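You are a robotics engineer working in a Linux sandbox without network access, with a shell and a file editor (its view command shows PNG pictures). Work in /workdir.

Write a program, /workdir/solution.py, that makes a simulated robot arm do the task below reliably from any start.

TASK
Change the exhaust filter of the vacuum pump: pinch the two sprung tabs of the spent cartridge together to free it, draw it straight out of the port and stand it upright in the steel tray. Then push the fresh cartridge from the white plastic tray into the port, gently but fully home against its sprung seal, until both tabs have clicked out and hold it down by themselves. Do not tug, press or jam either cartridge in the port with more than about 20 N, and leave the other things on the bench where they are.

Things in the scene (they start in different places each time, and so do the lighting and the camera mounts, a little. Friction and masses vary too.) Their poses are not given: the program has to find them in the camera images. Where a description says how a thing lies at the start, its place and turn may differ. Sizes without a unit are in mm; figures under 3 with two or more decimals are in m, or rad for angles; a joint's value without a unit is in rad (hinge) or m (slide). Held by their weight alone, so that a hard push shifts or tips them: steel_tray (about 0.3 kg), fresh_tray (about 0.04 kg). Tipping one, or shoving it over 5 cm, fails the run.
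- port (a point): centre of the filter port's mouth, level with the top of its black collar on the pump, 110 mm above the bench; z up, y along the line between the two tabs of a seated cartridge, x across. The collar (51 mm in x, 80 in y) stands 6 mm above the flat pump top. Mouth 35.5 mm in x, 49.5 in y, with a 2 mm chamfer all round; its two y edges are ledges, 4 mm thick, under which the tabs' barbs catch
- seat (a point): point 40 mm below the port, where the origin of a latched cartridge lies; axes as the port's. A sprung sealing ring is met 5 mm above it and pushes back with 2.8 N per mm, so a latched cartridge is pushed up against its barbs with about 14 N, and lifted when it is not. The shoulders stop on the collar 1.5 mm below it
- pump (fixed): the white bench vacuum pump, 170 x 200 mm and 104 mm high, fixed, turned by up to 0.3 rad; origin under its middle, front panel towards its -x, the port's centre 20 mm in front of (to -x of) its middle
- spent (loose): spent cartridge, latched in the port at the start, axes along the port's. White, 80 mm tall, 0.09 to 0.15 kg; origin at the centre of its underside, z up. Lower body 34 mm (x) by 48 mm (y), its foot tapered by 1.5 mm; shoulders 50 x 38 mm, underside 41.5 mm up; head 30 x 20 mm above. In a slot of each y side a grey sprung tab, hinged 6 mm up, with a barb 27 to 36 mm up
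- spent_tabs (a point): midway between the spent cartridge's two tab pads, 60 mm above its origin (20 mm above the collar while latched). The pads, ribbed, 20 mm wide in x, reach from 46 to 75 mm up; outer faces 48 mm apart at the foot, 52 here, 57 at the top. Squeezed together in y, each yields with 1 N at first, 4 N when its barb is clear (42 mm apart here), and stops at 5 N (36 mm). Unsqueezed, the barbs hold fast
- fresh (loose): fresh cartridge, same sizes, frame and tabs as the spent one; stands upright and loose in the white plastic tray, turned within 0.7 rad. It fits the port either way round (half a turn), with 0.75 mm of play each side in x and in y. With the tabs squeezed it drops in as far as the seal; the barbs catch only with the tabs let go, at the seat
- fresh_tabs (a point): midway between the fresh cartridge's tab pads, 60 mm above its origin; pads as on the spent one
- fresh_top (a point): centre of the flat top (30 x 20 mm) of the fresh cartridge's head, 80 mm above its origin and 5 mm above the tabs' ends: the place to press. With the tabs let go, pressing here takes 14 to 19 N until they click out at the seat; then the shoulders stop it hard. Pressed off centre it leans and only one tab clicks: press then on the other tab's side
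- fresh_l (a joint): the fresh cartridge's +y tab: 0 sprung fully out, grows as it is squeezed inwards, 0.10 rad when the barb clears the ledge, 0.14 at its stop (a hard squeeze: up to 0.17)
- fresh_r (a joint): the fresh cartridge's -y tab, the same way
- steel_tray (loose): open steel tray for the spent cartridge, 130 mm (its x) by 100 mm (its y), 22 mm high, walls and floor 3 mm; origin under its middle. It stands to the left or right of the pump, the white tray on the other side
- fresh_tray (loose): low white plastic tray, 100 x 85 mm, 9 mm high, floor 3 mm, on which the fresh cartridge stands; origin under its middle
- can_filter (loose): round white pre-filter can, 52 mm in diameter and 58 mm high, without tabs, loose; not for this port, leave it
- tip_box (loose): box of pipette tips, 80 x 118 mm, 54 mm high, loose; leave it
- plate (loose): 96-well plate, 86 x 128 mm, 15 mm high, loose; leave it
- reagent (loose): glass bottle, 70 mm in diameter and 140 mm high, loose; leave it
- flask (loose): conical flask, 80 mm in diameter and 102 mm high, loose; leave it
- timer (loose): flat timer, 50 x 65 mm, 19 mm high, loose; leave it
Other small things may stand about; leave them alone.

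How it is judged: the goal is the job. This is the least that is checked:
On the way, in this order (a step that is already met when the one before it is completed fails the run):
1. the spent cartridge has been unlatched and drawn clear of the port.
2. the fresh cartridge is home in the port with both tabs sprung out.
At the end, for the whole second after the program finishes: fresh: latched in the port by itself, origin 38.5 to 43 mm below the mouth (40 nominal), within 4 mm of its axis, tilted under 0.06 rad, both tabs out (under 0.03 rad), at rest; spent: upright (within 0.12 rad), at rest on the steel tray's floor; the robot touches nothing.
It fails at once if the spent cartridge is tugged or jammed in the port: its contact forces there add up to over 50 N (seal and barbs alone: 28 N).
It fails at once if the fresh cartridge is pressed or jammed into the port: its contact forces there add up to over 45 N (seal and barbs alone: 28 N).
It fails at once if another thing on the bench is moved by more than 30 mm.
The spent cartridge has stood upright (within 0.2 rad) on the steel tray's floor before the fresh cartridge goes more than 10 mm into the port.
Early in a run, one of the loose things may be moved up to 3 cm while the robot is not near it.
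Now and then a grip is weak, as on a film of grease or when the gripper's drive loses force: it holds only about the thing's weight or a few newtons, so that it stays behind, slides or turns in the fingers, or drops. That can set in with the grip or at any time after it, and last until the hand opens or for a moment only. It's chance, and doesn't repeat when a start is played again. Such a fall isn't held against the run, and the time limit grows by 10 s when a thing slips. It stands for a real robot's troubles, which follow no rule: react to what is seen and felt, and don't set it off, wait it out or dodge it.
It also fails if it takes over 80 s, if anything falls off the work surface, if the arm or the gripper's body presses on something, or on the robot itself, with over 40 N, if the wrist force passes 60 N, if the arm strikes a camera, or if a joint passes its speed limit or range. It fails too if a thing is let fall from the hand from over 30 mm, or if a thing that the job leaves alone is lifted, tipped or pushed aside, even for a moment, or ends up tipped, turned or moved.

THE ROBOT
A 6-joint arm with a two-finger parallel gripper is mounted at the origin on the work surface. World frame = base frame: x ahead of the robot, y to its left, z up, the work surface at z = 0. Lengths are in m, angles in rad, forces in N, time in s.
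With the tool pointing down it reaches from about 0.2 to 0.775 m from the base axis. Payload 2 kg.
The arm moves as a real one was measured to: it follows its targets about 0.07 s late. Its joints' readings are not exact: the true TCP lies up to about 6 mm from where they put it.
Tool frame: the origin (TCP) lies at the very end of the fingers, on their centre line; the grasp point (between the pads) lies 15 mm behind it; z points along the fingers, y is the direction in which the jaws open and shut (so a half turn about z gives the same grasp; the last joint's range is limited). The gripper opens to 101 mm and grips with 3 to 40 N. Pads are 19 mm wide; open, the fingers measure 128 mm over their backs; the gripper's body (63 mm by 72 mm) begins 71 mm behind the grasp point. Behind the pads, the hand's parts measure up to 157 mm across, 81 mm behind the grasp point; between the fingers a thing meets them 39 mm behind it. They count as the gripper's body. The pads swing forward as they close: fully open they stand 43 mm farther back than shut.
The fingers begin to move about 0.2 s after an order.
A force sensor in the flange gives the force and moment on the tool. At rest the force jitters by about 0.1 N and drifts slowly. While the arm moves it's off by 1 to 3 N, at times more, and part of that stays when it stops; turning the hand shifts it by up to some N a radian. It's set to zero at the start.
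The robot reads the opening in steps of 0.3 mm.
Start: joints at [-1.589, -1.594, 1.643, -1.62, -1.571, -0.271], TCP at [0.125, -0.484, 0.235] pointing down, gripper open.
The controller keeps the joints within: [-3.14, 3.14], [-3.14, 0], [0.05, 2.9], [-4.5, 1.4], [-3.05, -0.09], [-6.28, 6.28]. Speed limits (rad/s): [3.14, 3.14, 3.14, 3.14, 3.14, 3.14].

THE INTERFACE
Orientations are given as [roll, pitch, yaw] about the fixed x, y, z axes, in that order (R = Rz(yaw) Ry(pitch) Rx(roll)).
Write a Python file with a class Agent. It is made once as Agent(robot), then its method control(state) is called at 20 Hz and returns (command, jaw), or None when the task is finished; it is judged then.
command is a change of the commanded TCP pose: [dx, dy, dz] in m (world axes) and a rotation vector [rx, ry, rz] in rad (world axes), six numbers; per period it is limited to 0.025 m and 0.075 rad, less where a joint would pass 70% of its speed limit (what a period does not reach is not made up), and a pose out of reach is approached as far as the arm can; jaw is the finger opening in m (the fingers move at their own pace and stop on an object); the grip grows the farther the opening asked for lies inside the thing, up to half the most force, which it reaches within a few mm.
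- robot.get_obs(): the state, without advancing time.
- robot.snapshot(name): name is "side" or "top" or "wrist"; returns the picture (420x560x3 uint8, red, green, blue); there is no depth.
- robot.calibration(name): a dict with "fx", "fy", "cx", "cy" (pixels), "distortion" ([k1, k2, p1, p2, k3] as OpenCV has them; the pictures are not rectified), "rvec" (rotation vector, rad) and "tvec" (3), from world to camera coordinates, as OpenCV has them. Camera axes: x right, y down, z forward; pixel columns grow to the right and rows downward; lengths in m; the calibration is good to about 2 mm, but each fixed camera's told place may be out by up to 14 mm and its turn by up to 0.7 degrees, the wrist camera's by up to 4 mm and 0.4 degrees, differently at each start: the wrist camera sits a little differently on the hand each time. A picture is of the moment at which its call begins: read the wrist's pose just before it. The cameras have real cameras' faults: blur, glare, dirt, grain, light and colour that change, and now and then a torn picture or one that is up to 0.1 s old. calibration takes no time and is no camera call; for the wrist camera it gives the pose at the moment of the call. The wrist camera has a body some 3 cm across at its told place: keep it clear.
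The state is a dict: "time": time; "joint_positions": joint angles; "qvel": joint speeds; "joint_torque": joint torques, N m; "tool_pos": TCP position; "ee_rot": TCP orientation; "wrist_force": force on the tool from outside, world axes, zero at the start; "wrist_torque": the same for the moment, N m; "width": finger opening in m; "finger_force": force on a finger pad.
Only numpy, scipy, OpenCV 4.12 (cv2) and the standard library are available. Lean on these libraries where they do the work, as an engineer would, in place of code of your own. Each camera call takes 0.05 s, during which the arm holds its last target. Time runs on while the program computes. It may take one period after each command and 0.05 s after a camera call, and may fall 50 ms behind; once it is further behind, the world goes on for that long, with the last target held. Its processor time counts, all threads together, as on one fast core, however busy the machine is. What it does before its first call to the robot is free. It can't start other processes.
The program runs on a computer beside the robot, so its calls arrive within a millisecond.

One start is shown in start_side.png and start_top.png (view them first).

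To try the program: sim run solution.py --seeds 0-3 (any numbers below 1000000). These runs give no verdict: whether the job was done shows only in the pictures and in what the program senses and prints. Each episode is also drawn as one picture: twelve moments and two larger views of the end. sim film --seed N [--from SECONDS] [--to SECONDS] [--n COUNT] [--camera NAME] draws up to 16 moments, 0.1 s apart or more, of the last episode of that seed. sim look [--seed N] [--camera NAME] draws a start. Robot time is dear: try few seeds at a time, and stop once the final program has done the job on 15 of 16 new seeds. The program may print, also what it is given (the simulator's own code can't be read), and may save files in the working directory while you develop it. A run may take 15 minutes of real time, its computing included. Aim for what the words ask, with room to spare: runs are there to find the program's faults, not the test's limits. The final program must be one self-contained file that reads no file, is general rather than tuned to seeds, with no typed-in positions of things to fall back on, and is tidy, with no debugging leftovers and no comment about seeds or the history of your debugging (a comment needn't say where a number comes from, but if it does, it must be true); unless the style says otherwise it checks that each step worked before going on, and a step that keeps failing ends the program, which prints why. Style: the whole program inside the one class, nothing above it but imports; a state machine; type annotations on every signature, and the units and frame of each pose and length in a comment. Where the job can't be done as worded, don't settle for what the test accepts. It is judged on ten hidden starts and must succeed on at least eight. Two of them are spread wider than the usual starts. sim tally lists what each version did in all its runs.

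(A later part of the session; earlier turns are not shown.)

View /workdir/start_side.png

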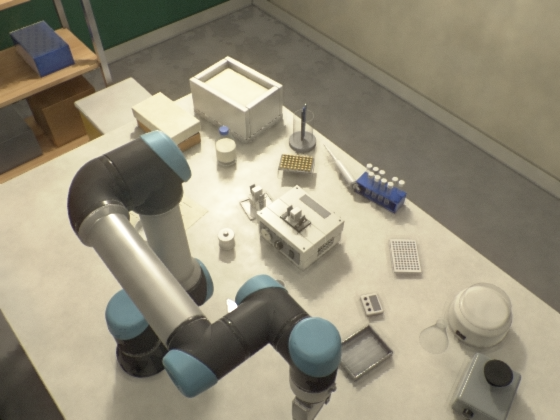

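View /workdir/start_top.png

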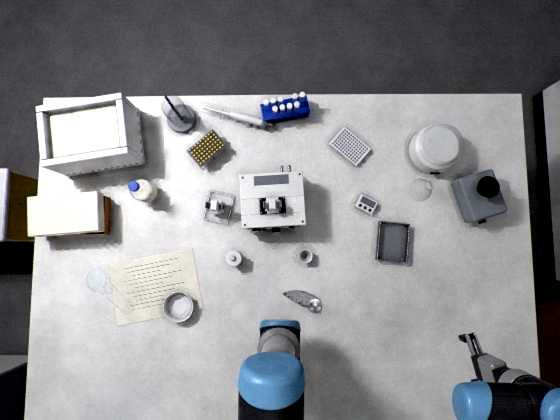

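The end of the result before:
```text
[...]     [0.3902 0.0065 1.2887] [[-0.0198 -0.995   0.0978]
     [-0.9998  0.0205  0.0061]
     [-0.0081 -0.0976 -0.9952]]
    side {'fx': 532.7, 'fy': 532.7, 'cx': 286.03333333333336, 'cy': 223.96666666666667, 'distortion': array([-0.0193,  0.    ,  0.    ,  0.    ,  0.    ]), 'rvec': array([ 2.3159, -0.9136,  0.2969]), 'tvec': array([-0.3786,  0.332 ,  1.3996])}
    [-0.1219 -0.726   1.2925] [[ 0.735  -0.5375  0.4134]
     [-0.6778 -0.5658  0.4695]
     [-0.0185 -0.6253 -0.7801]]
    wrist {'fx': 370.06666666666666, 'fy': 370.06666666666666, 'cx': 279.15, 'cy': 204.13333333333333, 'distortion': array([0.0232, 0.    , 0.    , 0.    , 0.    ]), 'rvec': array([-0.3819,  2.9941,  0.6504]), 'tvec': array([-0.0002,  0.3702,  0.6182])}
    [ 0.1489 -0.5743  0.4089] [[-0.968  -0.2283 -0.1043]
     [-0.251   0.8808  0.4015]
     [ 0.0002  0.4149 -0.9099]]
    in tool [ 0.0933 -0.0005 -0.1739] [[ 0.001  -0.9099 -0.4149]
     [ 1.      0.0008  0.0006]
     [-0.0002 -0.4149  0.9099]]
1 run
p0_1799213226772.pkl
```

```bash
cd /workdir; cat > dev/u.py <<'E'
import numpy as np, cv2
def cam(c):
    K=np.array([[c['fx'],0,c['cx']],[0,c['fy'],c['cy']],[0,0,1.]]);R=cv2.Rodrigues(np.array(c['rvec'],float))[0]
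    return K,np.array(c['distortion'],float),R,np.array(c['tvec'],float)
def back(c,uv,z):
    K,D,R,t=cam(c);n=cv2.undistortPoints(np.array([[uv]],float),K,D)[0,0];d=R.T@np.r_[n,1];o=-R.T@t
    return o+d*(z-o[2])/d[2]
def proj(c,P):
    K,D,R,t=cam(c);return cv2.projectPoints(np.array(P,float).reshape(-1,3),np.array(c['rvec'],float),t,K,D)[0][:,0]
E
python3 -c "
import pickle,glob,sys;sys.path.insert(0,'dev');from u import *
d=pickle.load(open(glob.glob('data/p0*')[0],'rb'));c,im=d['top']
print(back(c,(267,194),.13),back(c,(386,246),.005),back(c,(175,205),.01))
cv2.imwrite('m.png',cv2.resize(im[120:300,130:430,::-1],None,fx=5,fy=5,interpolation=cv2.INTER_CUBIC))"
```

View /workdir/m.png

```text
[0.56685267 0.03692581 0.13      ] [ 0.39903899 -0.3609901   0.005     ] [0.55383169 0.35721387 0.01      ]
```

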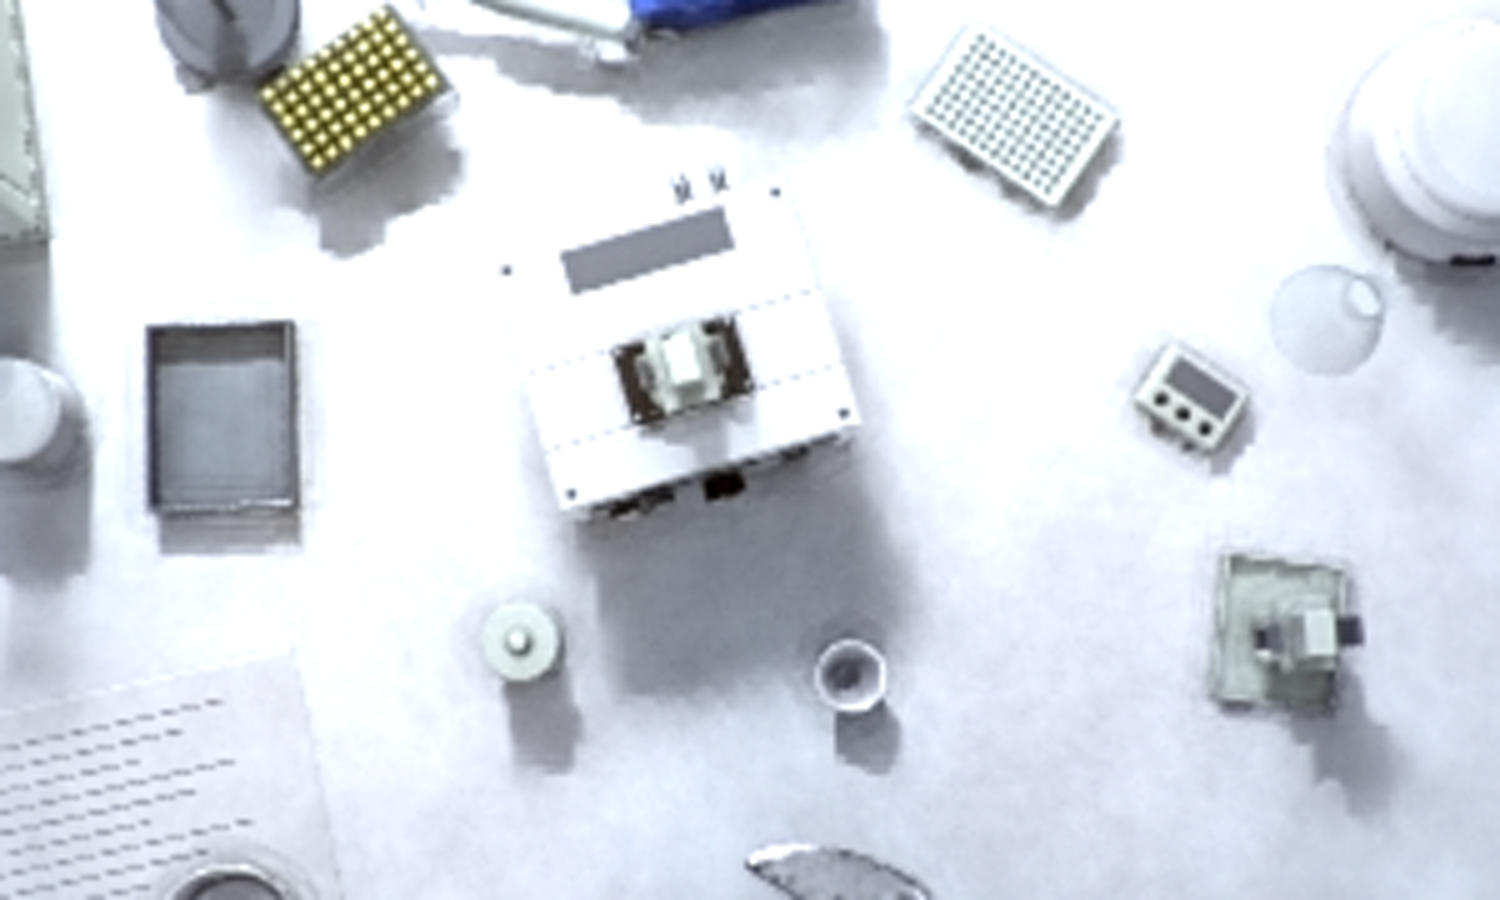

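```bash
cd /workdir; cat > dev/probe1.py <<'E'
import numpy as np, pickle, cv2
from scipy.spatial.transform import Rotation as Rot
class Agent:
    def __init__(s, robot):
        s.r=robot; s.g=s.run(); s.p=None; s.jaw=.101; s.log=[]; s.tr=[]
    def control(s, st):
        s.st=st; s.tr.append((st,None if s.p is None else s.p.copy(),s.jaw))
        if s.p is None: s.p=np.array(st['tool_pos']); s.yaw=st['ee_rot'][2]
        try: return next(s.g)
        except StopIteration:
            pickle.dump((s.log,s.tr),open('/workdir/data/p1.pkl','wb')); return None
    def go(s,p,yaw,v=.35):
        p0=s.p.copy();y0=s.yaw;n=int(max(np.linalg.norm(p-p0)/v,abs(yaw-y0)/1.0,.3)*1.5/.05)+1
        for i in range(1,n+1):
            u=i/n;u=u*u*(3-2*u);q=p0+(p-p0)*u;y=y0+(yaw-y0)*u
            c=np.r_[q-s.p,0,0,y-s.yaw];s.p=q;s.yaw=y
            yield c,s.jaw
        yield from s.wait(5)
    def wait(s,n):
        for i in range(n): yield np.zeros(6),s.jaw
    def snap(s,tag,n='wrist'):
        st=s.r.get_obs();c=s.r.calibration(n);s.log.append((tag,st,c,s.r.snapshot(n)))
        print(tag,st['time'],np.round(st['tool_pos']-s.p,4),np.round(st['wrist_force'],2),st['width'])
    def run(s):
        A=np.array
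        s.snap('top','top')
        for nm,xy,yaw,zs in (('fresh',(.399,-.361),0,(.2,.13,.10)),('port',(.567,.037),.28,(.26,.19,.165)),('steel',(.554,.357),0,(.2,.1))):
            yield from s.go(A([*xy,.27]),yaw)
            for z in zs:
                yield from s.go(A([*xy,z]),yaw); s.snap(f'{nm}{z}')
            if nm!='steel':
                yield from s.go(A([*xy,zs[1]]),yaw+1.0); s.snap(f'{nm}rot')
            else:
                for j in (.08,.07,.06,.05,.037,.02,0):
                    s.jaw=j; yield from s.wait(12); s.snap(f'jaw{j}')
            yield from s.go(A([*xy,.27]),yaw)
E
sim run dev/probe1.py --seeds 1
cat > dev/mont.py <<'E'
import cv2,numpy as np
def mont(ims,cols,path='/workdir/m.png',tags=None):
    ims=[np.ascontiguousarray(i[:,:,::-1]) if i.ndim==3 else cv2.cvtColor(i,cv2.COLOR_GRAY2BGR) for i in ims]
    if tags:
        for i,t in zip(ims,tags): cv2.putText(i,str(t),(3,14),0,.5,(0,0,255),1)
    while len(ims)%cols: ims.append(ims[0]*0)
    cv2.imwrite(path,np.vstack([np.hstack(ims[i:i+cols]) for i in range(0,len(ims),cols)]))
E
python3 -c "
import pickle,sys;sys.path.insert(0,'dev');from mont import *
L,tr=pickle.load(open('data/p1.pkl','rb'));mont([l[3] for l in L[1:13]],3,tags=[l[0] for l in L[1:13]])"
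```

View /workdir/m.png

```text
seed 1: ran (26.25 s)
  peaks (forces smoothed over 0.04 s; joint_speed as a share of its limit): {'wrist_N': 2.19, 'joint_speed': 0.31}
  printed:
    top 0.0 [0. 0. 0.] [0. 0. 0.] 0.100804
    fresh0.2 3.0 [-0.  0. -0.] [1.51 7.9  0.35] 0.100804
    fresh0.13 3.75 [-0.  0. -0.] [ 2.86  8.21 -0.44] 0.100804
    fresh0.1 4.5 [ 0.  0. -0.] [1.67 7.89 0.32] 0.100804
    freshrot 6.35 [-0.  0. -0.] [-2.87 11.35 -0.9 ] 0.100804
    port0.26 11.05 [-0. -0.  0.] [2.1  9.28 0.47] 0.100804
    port0.19 11.8 [-0.  0. -0.] [ 1.08  8.8  -0.25] 0.100804
    port0.165 12.55 [-0.  0. -0.] [1.12 8.84 1.02] 0.100804
    portrot 14.4 [-0.  0.  0.] [-3.88 11.66 -0.43] 0.100804
    steel0.2 18.6 [-0. -0. -0.] [1.62 7.63 0.21] 0.100804
    steel0.1 19.35 [-0.     -0.     -0.0001] [2.51 7.62 0.29] 0.100804
    jaw0.08 20.0 [-0.  0. -0.] [2.47 7.5  0.17] 0.080069
    jaw0.07 20.65 [-0.  0. -0.] [ 2.48  7.31 -0.01] 0.069861
    jaw0.06 21.3 [ 0. -0. -0.] [2.4  7.22 0.21] 0.059972
    jaw0.05 21.95 [ 0.  0. -0.] [2.54 7.24 0.15] 0.050083
    jaw0.037 22.6 [0. 0. 0.] [2.39 7.37 0.39] 0.037004
    jaw0.02 23.25 [-0.  0. -0.] [2.41 7.24 0.51] 0.020097
    jaw0 23.9 [-0.  0. -0.] [2.55 7.29 0.43] -0.0
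seed 1 drawn, picture: /workdir/pics/film_2_1.png
1 run
```

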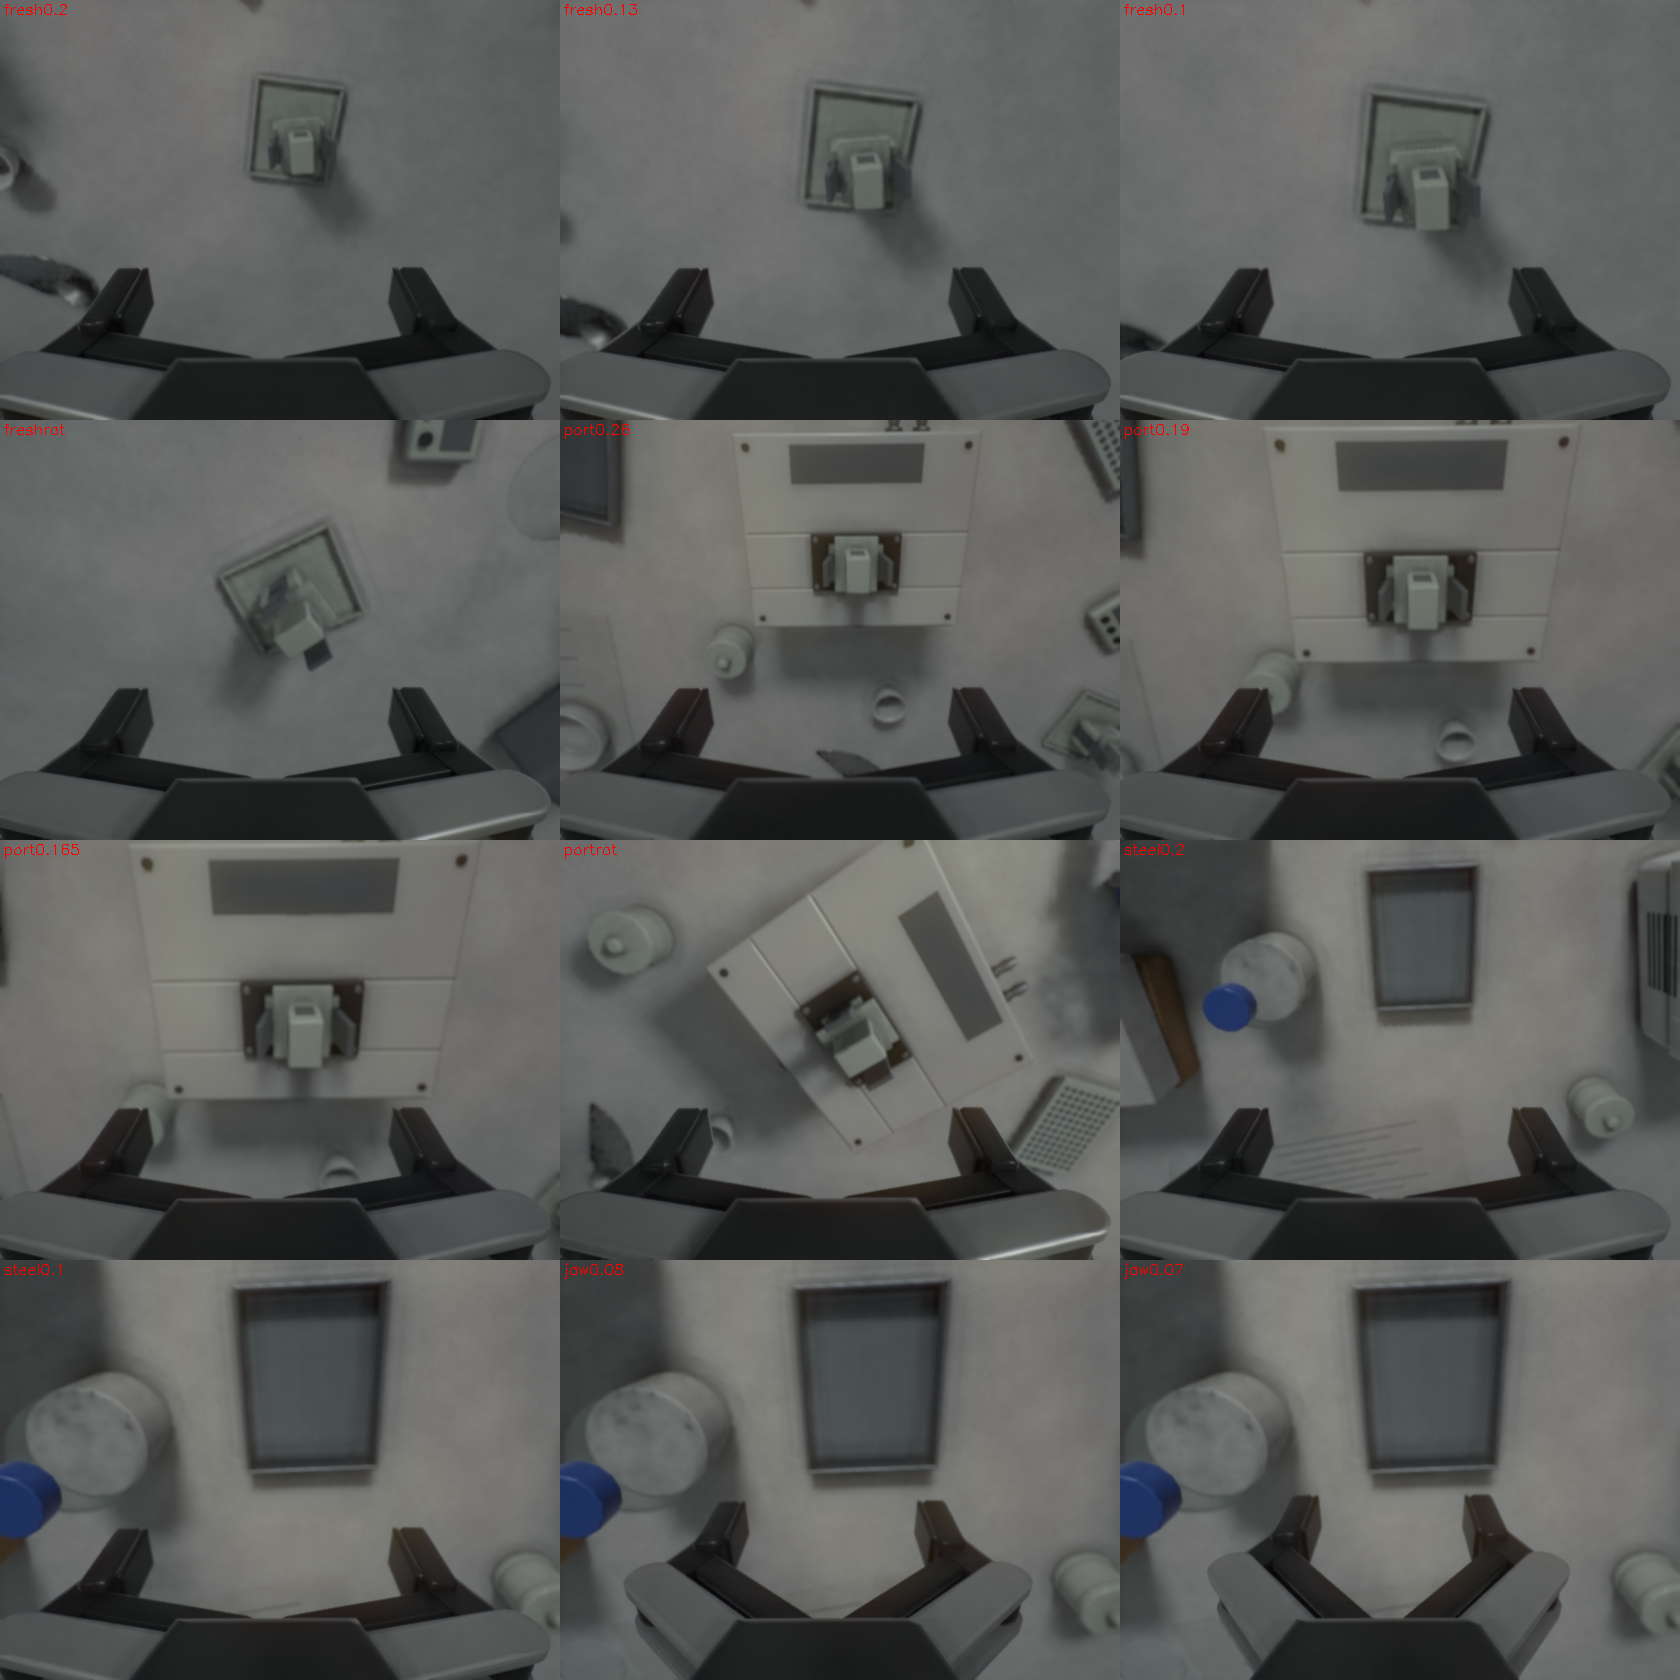

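```bash
cd /workdir; python3 -c "
import pickle,sys;sys.path.insert(0,'dev');from mont import *
L,tr=pickle.load(open('data/p1.pkl','rb'))
def z(i,cx,cy,r=75):
    im=L[i][3][cy-r:cy+r,cx-r:cx+r].astype(float);im=np.clip(im*1.8,0,255).astype('uint8');return cv2.resize(im,None,fx=5,fy=5,interpolation=cv2.INTER_CUBIC)
mont([z(3,308,165),z(4,295,185),z(7,303,180),z(8,295,195)],2)
mont([np.clip(L[i][3]*2.2,0,255).astype('uint8') for i in range(12,18)],3,'m2.png')"
```

View /workdir/m.png

View /workdir/m2.png

View /workdir/pics/film_2_1.png

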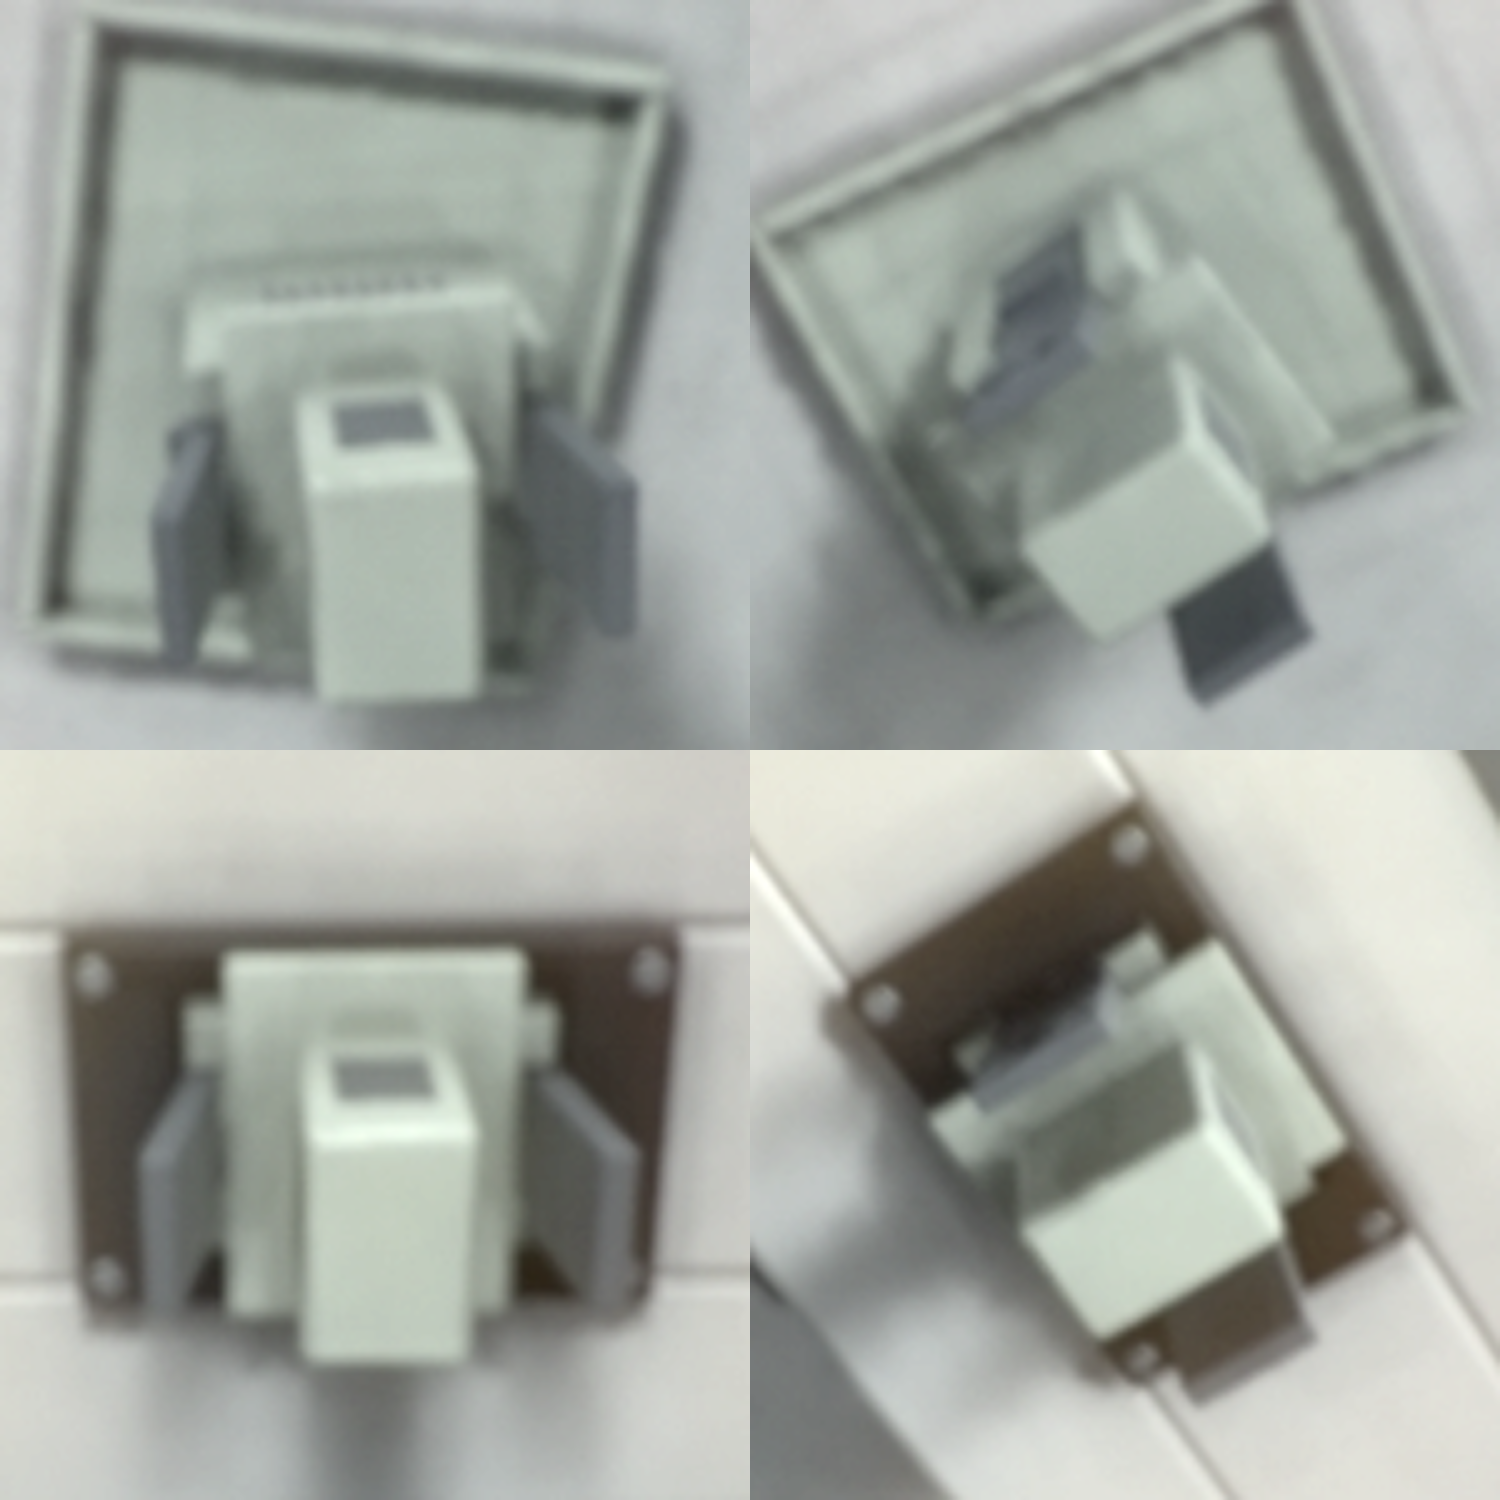

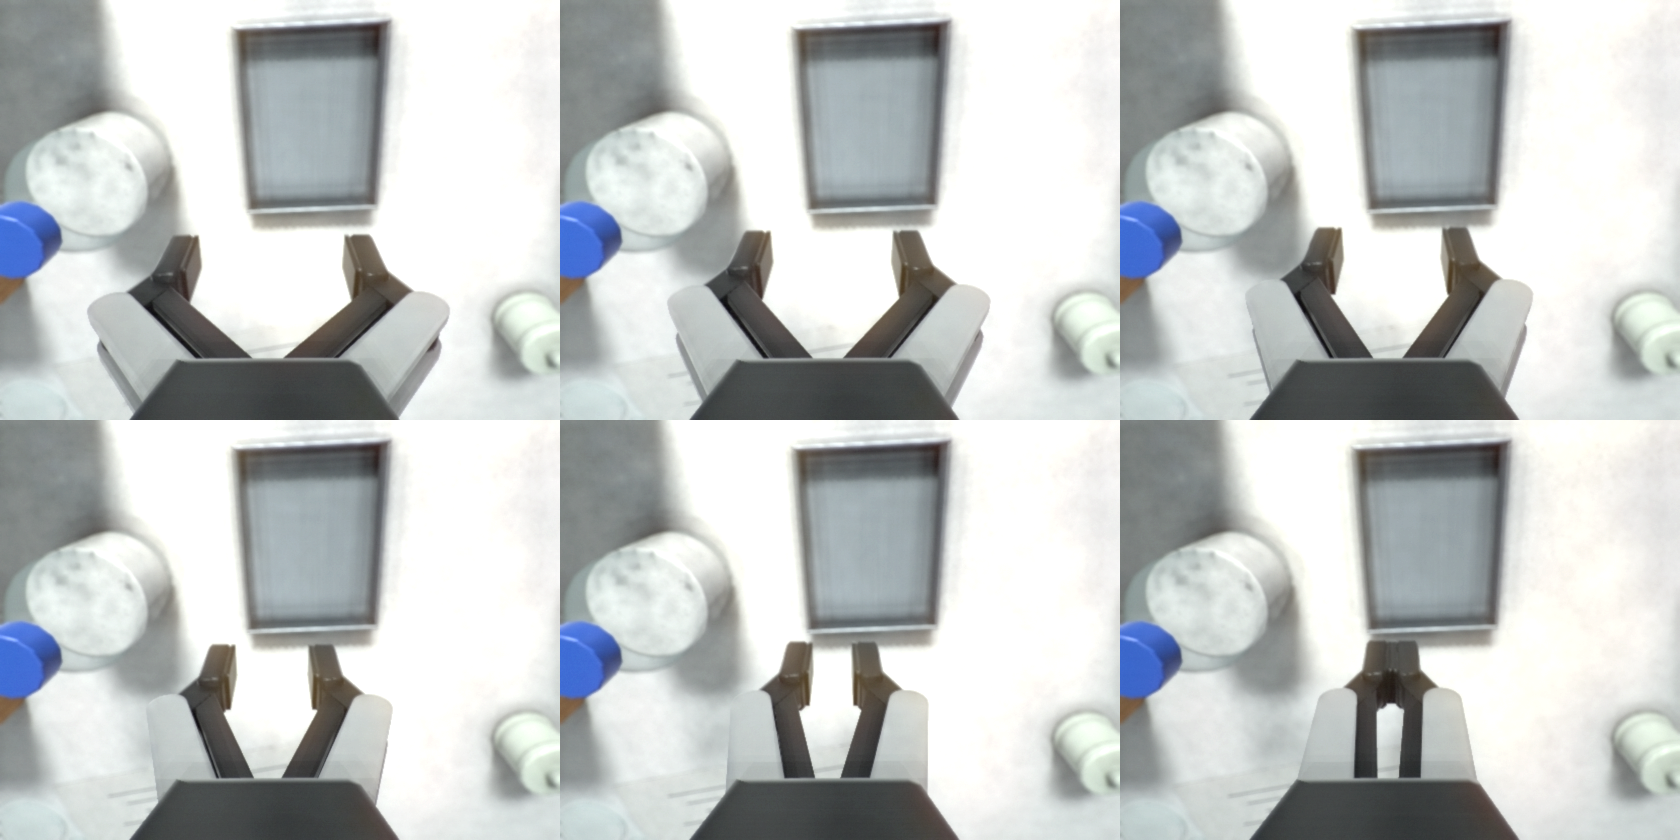

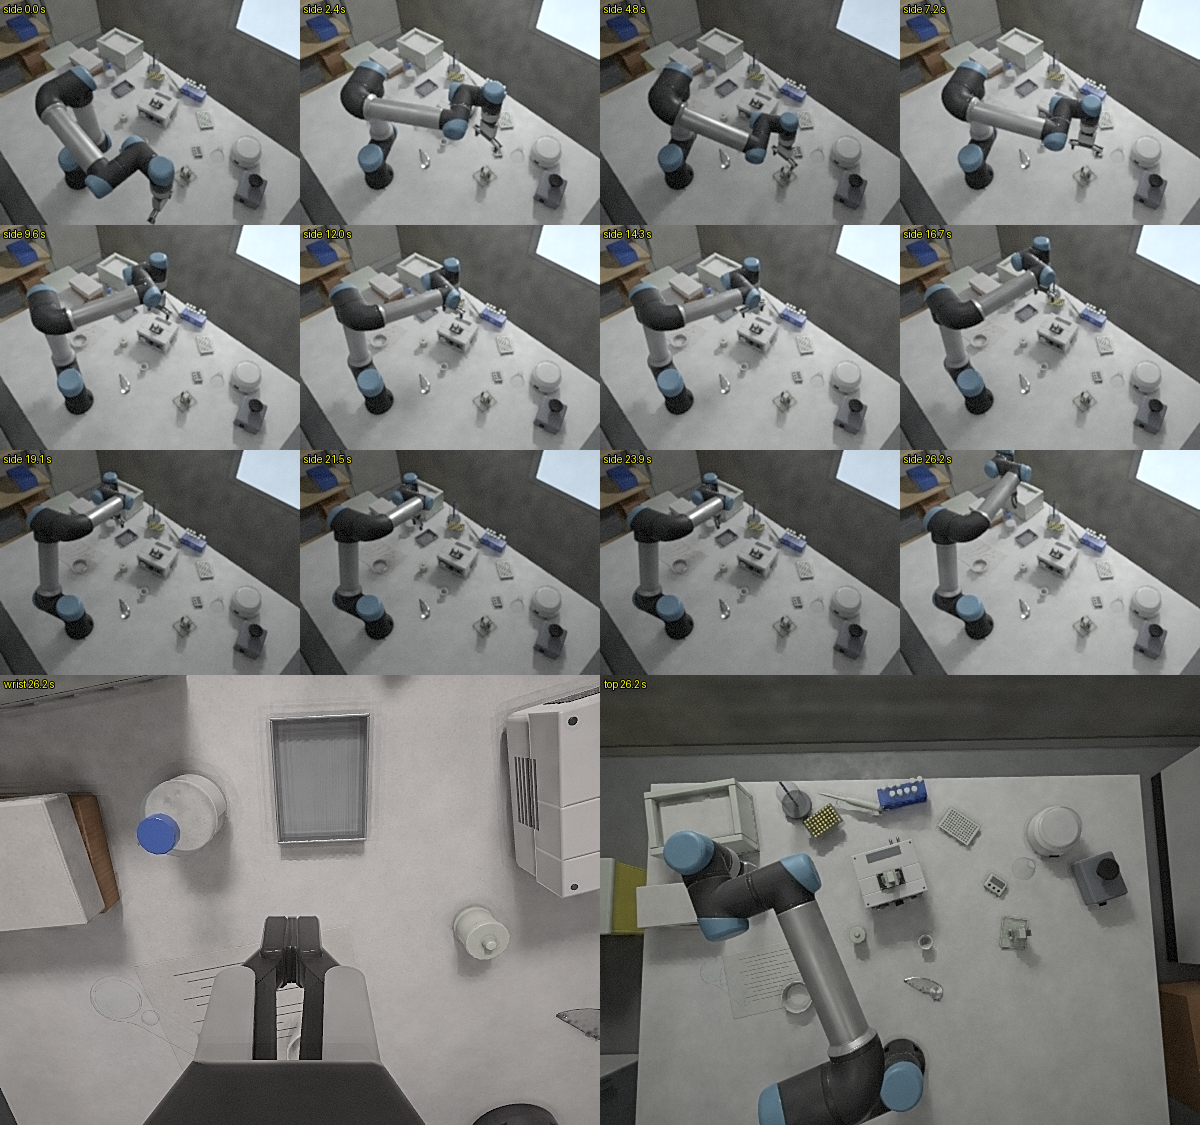

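```bash
cd /workdir; cat > dev/meas.py <<'E'
import pickle,sys;sys.path.insert(0,'dev');from mont import *;from u import *
L,tr=pickle.load(open('data/p1.pkl','rb'))
def z(i,x0,y0,w,h,f=6,g=2.2):
    im=np.clip(L[i][3][y0:y0+h,x0:x0+w]*g,0,255).astype('uint8');im=cv2.resize(im,None,fx=f,fy=f,interpolation=cv2.INTER_CUBIC)
    for x in range(-(-x0//10)*10,x0+w,10): cv2.putText(im,str(x),(int((x-x0+.5)*f),12),0,.4,(255,0,0),1);cv2.line(im,(int((x-x0+.5)*f),0),(int((x-x0+.5)*f),25),(255,0,0))
    for y in range(-(-y0//10)*10,y0+h,10): cv2.putText(im,str(y),(2,int((y-y0+.5)*f)),0,.4,(255,0,0),1);cv2.line(im,(0,int((y-y0+.5)*f)),(35,int((y-y0+.5)*f)),(255,0,0))
    return im
mont([z(10,60,250,130,100),z(10,360,250,130,100),z(12,130,215,130,100),z(15,205,210,130,100)],2)
# ortho of pump
c=L[6][2];xs=np.arange(-.11,.13,.00025);ys=np.arange(-.12,.12,.00025)
X,Y=np.meshgrid(xs[::-1],ys[::-1],indexing='ij');a=.28
o=[]
for i in (5,6):
  c=L[i][2]
  P=np.stack([.567+X*np.cos(a)-Y*np.sin(a),.037+X*np.sin(a)+Y*np.cos(a),X*0+.104],-1)
  uv=proj(c,P).reshape(*X.shape,2).astype('float32');o.append(np.clip(cv2.remap(L[i][3],uv[...,0],uv[...,1],cv2.INTER_CUBIC)*1.8,0,255).astype('uint8'))
mont(o,2,'m2.png')
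import numpy as np
for st,p,j in tr[370:430]: print(round(st['time'],2),j,st['width'],st['finger_force'],end=' | ')
print()
for st,p,j in tr[50:100]: print(round(st['time'],2),np.round(p[2],4),np.round(st['tool_pos'][2],4),np.round(st['wrist_force'],2),np.round(st['wrist_torque'],3))
E
python3 dev/meas.py; for s in $(seq 7 42); do sim look --seed $s --camera top >/dev/null; done; ls pics | wc -l
```

View /workdir/m.png

View /workdir/m2.png

```text
19.0 0.101 0.100804 0.0 | 19.05 0.101 0.100804 0.0 | 19.1 0.101 0.100804 0.0 | 19.15 0.101 0.100804 0.0 | 19.2 0.101 0.100804 0.0 | 19.25 0.101 0.100804 0.0 | 19.3 0.101 0.100804 0.0 | 19.35 0.101 0.100804 0.0 | 19.45 0.08 0.100804 0.0 | 19.5 0.08 0.100804 0.0 | 19.55 0.08 0.100804 0.0 | 19.6 0.08 0.100804 0.0 | 19.65 0.08 0.098252 0.0 | 19.7 0.08 0.094743 0.0 | 19.75 0.08 0.089958 0.0 | 19.8 0.08 0.084854 0.0 | 19.85 0.08 0.080388 0.0 | 19.9 0.08 0.080069 0.0 | 19.95 0.08 0.080069 0.0 | 20.0 0.08 0.080069 0.0 | 20.1 0.07 0.080069 0.0 | 20.15 0.07 0.080069 0.0 | 20.2 0.07 0.080069 0.0 | 20.25 0.07 0.080069 0.0 | 20.3 0.07 0.074965 0.0 | 20.35 0.07 0.07018 0.0 | 20.4 0.07 0.069861 0.0 | 20.45 0.07 0.069861 0.0 | 20.5 0.07 0.069861 0.0 | 20.55 0.07 0.069861 0.0 | 20.6 0.07 0.069861 0.0 | 20.65 0.07 0.069861 0.0 | 20.75 0.06 0.069861 0.0 | 20.8 0.06 0.069861 0.0 | 20.85 0.06 0.069861 0.0 | 20.9 0.06 0.069861 0.0 | 20.95 0.06 0.065076 0.0 | 21.0 0.06 0.060291 0.0 | 21.05 0.06 0.059972 0.0 | 21.1 0.06 0.059972 0.0 | 21.15 0.06 0.059972 0.0 | 21.2 0.06 0.059972 0.0 | 21.25 0.06 0.059972 0.0 | 21.3 0.06 0.059972 0.0 | 21.4 0.05 0.059972 0.0 | 21.45 0.05 0.059972 0.0 | 21.5 0.05 0.059972 0.0 | 21.55 0.05 0.059972 0.0 | 21.6 0.05 0.054868 0.0 | 21.65 0.05 0.050402 0.0 | 21.7 0.05 0.050083 0.0 | 21.75 0.05 0.050083 0.0 | 21.8 0.05 0.050083 0.0 | 21.85 0.05 0.050083 0.0 | 21.9 0.05 0.050083 0.0 | 21.95 0.05 0.050083 0.0 | 22.05 0.037 0.050083 0.0 | 22.1 0.037 0.050083 0.0 | 22.15 0.037 0.050083 0.0 | 22.2 0.037 0.050083 0.0 | 
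2.55 0.2292 0.2434 [2.41 8.06 0.44] [ 0.017 -0.016  0.137]
2.6 0.2181 0.2319 [1.75 8.35 0.21] [0.031 0.001 0.137]
2.65 0.2088 0.2208 [2.53 7.73 0.49] [ 0.028 -0.009  0.13 ]
2.7 0.2024 0.2111 [ 2.05  7.41 -0.36] [ 0.038 -0.006  0.142]
2.75 0.2 0.2041 [ 2.46  7.4  -1.18] [0.032 0.004 0.145]
2.8 0.2 0.2005 [ 1.94  8.13 -0.99] [0.041 0.004 0.132]
2.85 0.2 0.1998 [2.25 7.96 0.05] [ 0.031 -0.013  0.145]
2.9 0.2 0.1998 [1.82 7.99 0.14] [0.03  0.007 0.134]
2.95 0.2 0.1999 [1.72 7.93 0.16] [0.04  0.009 0.128]
3.0 0.2 0.2 [1.51 7.9  0.35] [ 0.045 -0.003  0.13 ]
3.1 0.1976 0.1998 [1.49 7.96 1.07] [0.027 0.001 0.142]
3.15 0.1912 0.1977 [2.4  8.23 2.2 ] [0.036 0.006 0.137]
3.2 0.1819 0.1924 [3.01 7.57 1.62] [ 0.025 -0.02   0.143]
3.25 0.1708 0.1839 [3.15 8.24 0.27] [ 0.035 -0.023  0.129]
3.3 0.1592 0.1733 [1.68 7.65 0.43] [ 0.034 -0.009  0.125]
3.35 0.1481 0.1619 [ 1.27  6.93 -0.3 ] [0.037 0.    0.151]
3.4 0.1388 0.1508 [2.27 6.84 0.06] [ 0.022 -0.012  0.128]
3.45 0.1324 0.1411 [ 2.16  7.89 -0.18] [ 0.034 -0.015  0.137]
3.5 0.13 0.1341 [ 2.42  8.1  -2.68] [0.036 0.003 0.143]
3.55 0.13 0.1306 [ 2.93  8.5  -1.86] [0.045 0.003 0.126]
3.6 0.13 0.1298 [ 2.9   8.14 -0.65] [ 0.038 -0.015  0.141]
3.65 0.13 0.1298 [ 2.64  8.03 -0.28] [ 0.031 -0.015  0.146]
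3.7 0.13 0.1299 [ 2.61  7.98 -0.36] [0.043 0.001 0.134]
3.75 0.13 0.13 [ 2.86  8.21 -0.44] [ 0.058 -0.001  0.144]
3.85 0.129 0.1299 [ 2.67  8.41 -0.11] [ 0.021 -0.003  0.144]
3.9 0.1262 0.129 [1.96 8.17 0.97] [ 0.033 -0.027  0.135]
3.95 0.1222 0.1267 [1.89 7.7  0.39] [ 0.014 -0.018  0.145]
4.0 0.1175 0.1231 [1.77 8.01 0.12] [0.037 0.002 0.138]
4.05 0.1125 0.1186 [2.12 8.32 0.5 ] [ 0.043 -0.011  0.134]
4.1 0.1078 0.1137 [ 2.09  8.04 -0.52] [ 0.034 -0.004  0.135]
4.15 0.1038 0.1089 [2.34 7.58 0.41] [ 0.036 -0.02   0.131]
4.2 0.101 0.1048 [ 2.02  6.88 -0.21] [0.028 0.009 0.113]
4.25 0.1 0.1018 [ 1.97  7.22 -0.76] [ 0.034 -0.012  0.143]
4.3 0.1 0.1003 [ 1.91  8.02 -0.13] [ 0.05  -0.01   0.134]
4.35 0.1 0.0999 [1.46 8.15 0.27] [ 0.036 -0.007  0.137]
4.4 0.1 0.0999 [1.54 7.93 0.27] [ 0.026 -0.003  0.14 ]
4.45 0.1 0.1 [1.45 7.79 0.09] [ 0.031 -0.001  0.122]
4.5 0.1 0.1 [1.67 7.89 0.32] [ 0.041 -0.007  0.128]
4.6 0.1001 0.1 [1.7  7.74 0.01] [0.046 0.008 0.134]
4.65 0.1004 0.1001 [1.66 7.36 0.26] [ 0.044 -0.     0.127]
4.7 0.1008 0.1003 [ 1.63  7.5  -0.25] [ 0.026 -0.007  0.139]
4.75 0.1014 0.1007 [2.22 8.24 0.4 ] [ 0.024 -0.014  0.137]
4.8 0.1021 0.1012 [2.46 8.35 0.45] [ 0.058 -0.008  0.145]
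4.85 0.1029 0.1019 [2.66 7.73 0.65] [ 0.046 -0.014  0.125]
4.9 0.1039 0.1027 [1.67 8.26 0.14] [ 0.035 -0.005  0.138]
4.95 0.105 0.1037 [ 1.7   7.42 -0.74] [0.028 0.004 0.138]
5.0 0.1061 0.1047 [1.   7.76 0.06] [0.032 0.013 0.14 ]
5.05 0.1074 0.1059 [ 0.86  8.88 -0.31] [ 0.044 -0.009  0.147]
5.1 0.1087 0.1071 [ 1.94  9.64 -0.28] [ 0.056 -0.01   0.165]
5.15 0.11 0.1084 [1.53 9.18 0.26] [0.051 0.005 0.163]
44
```

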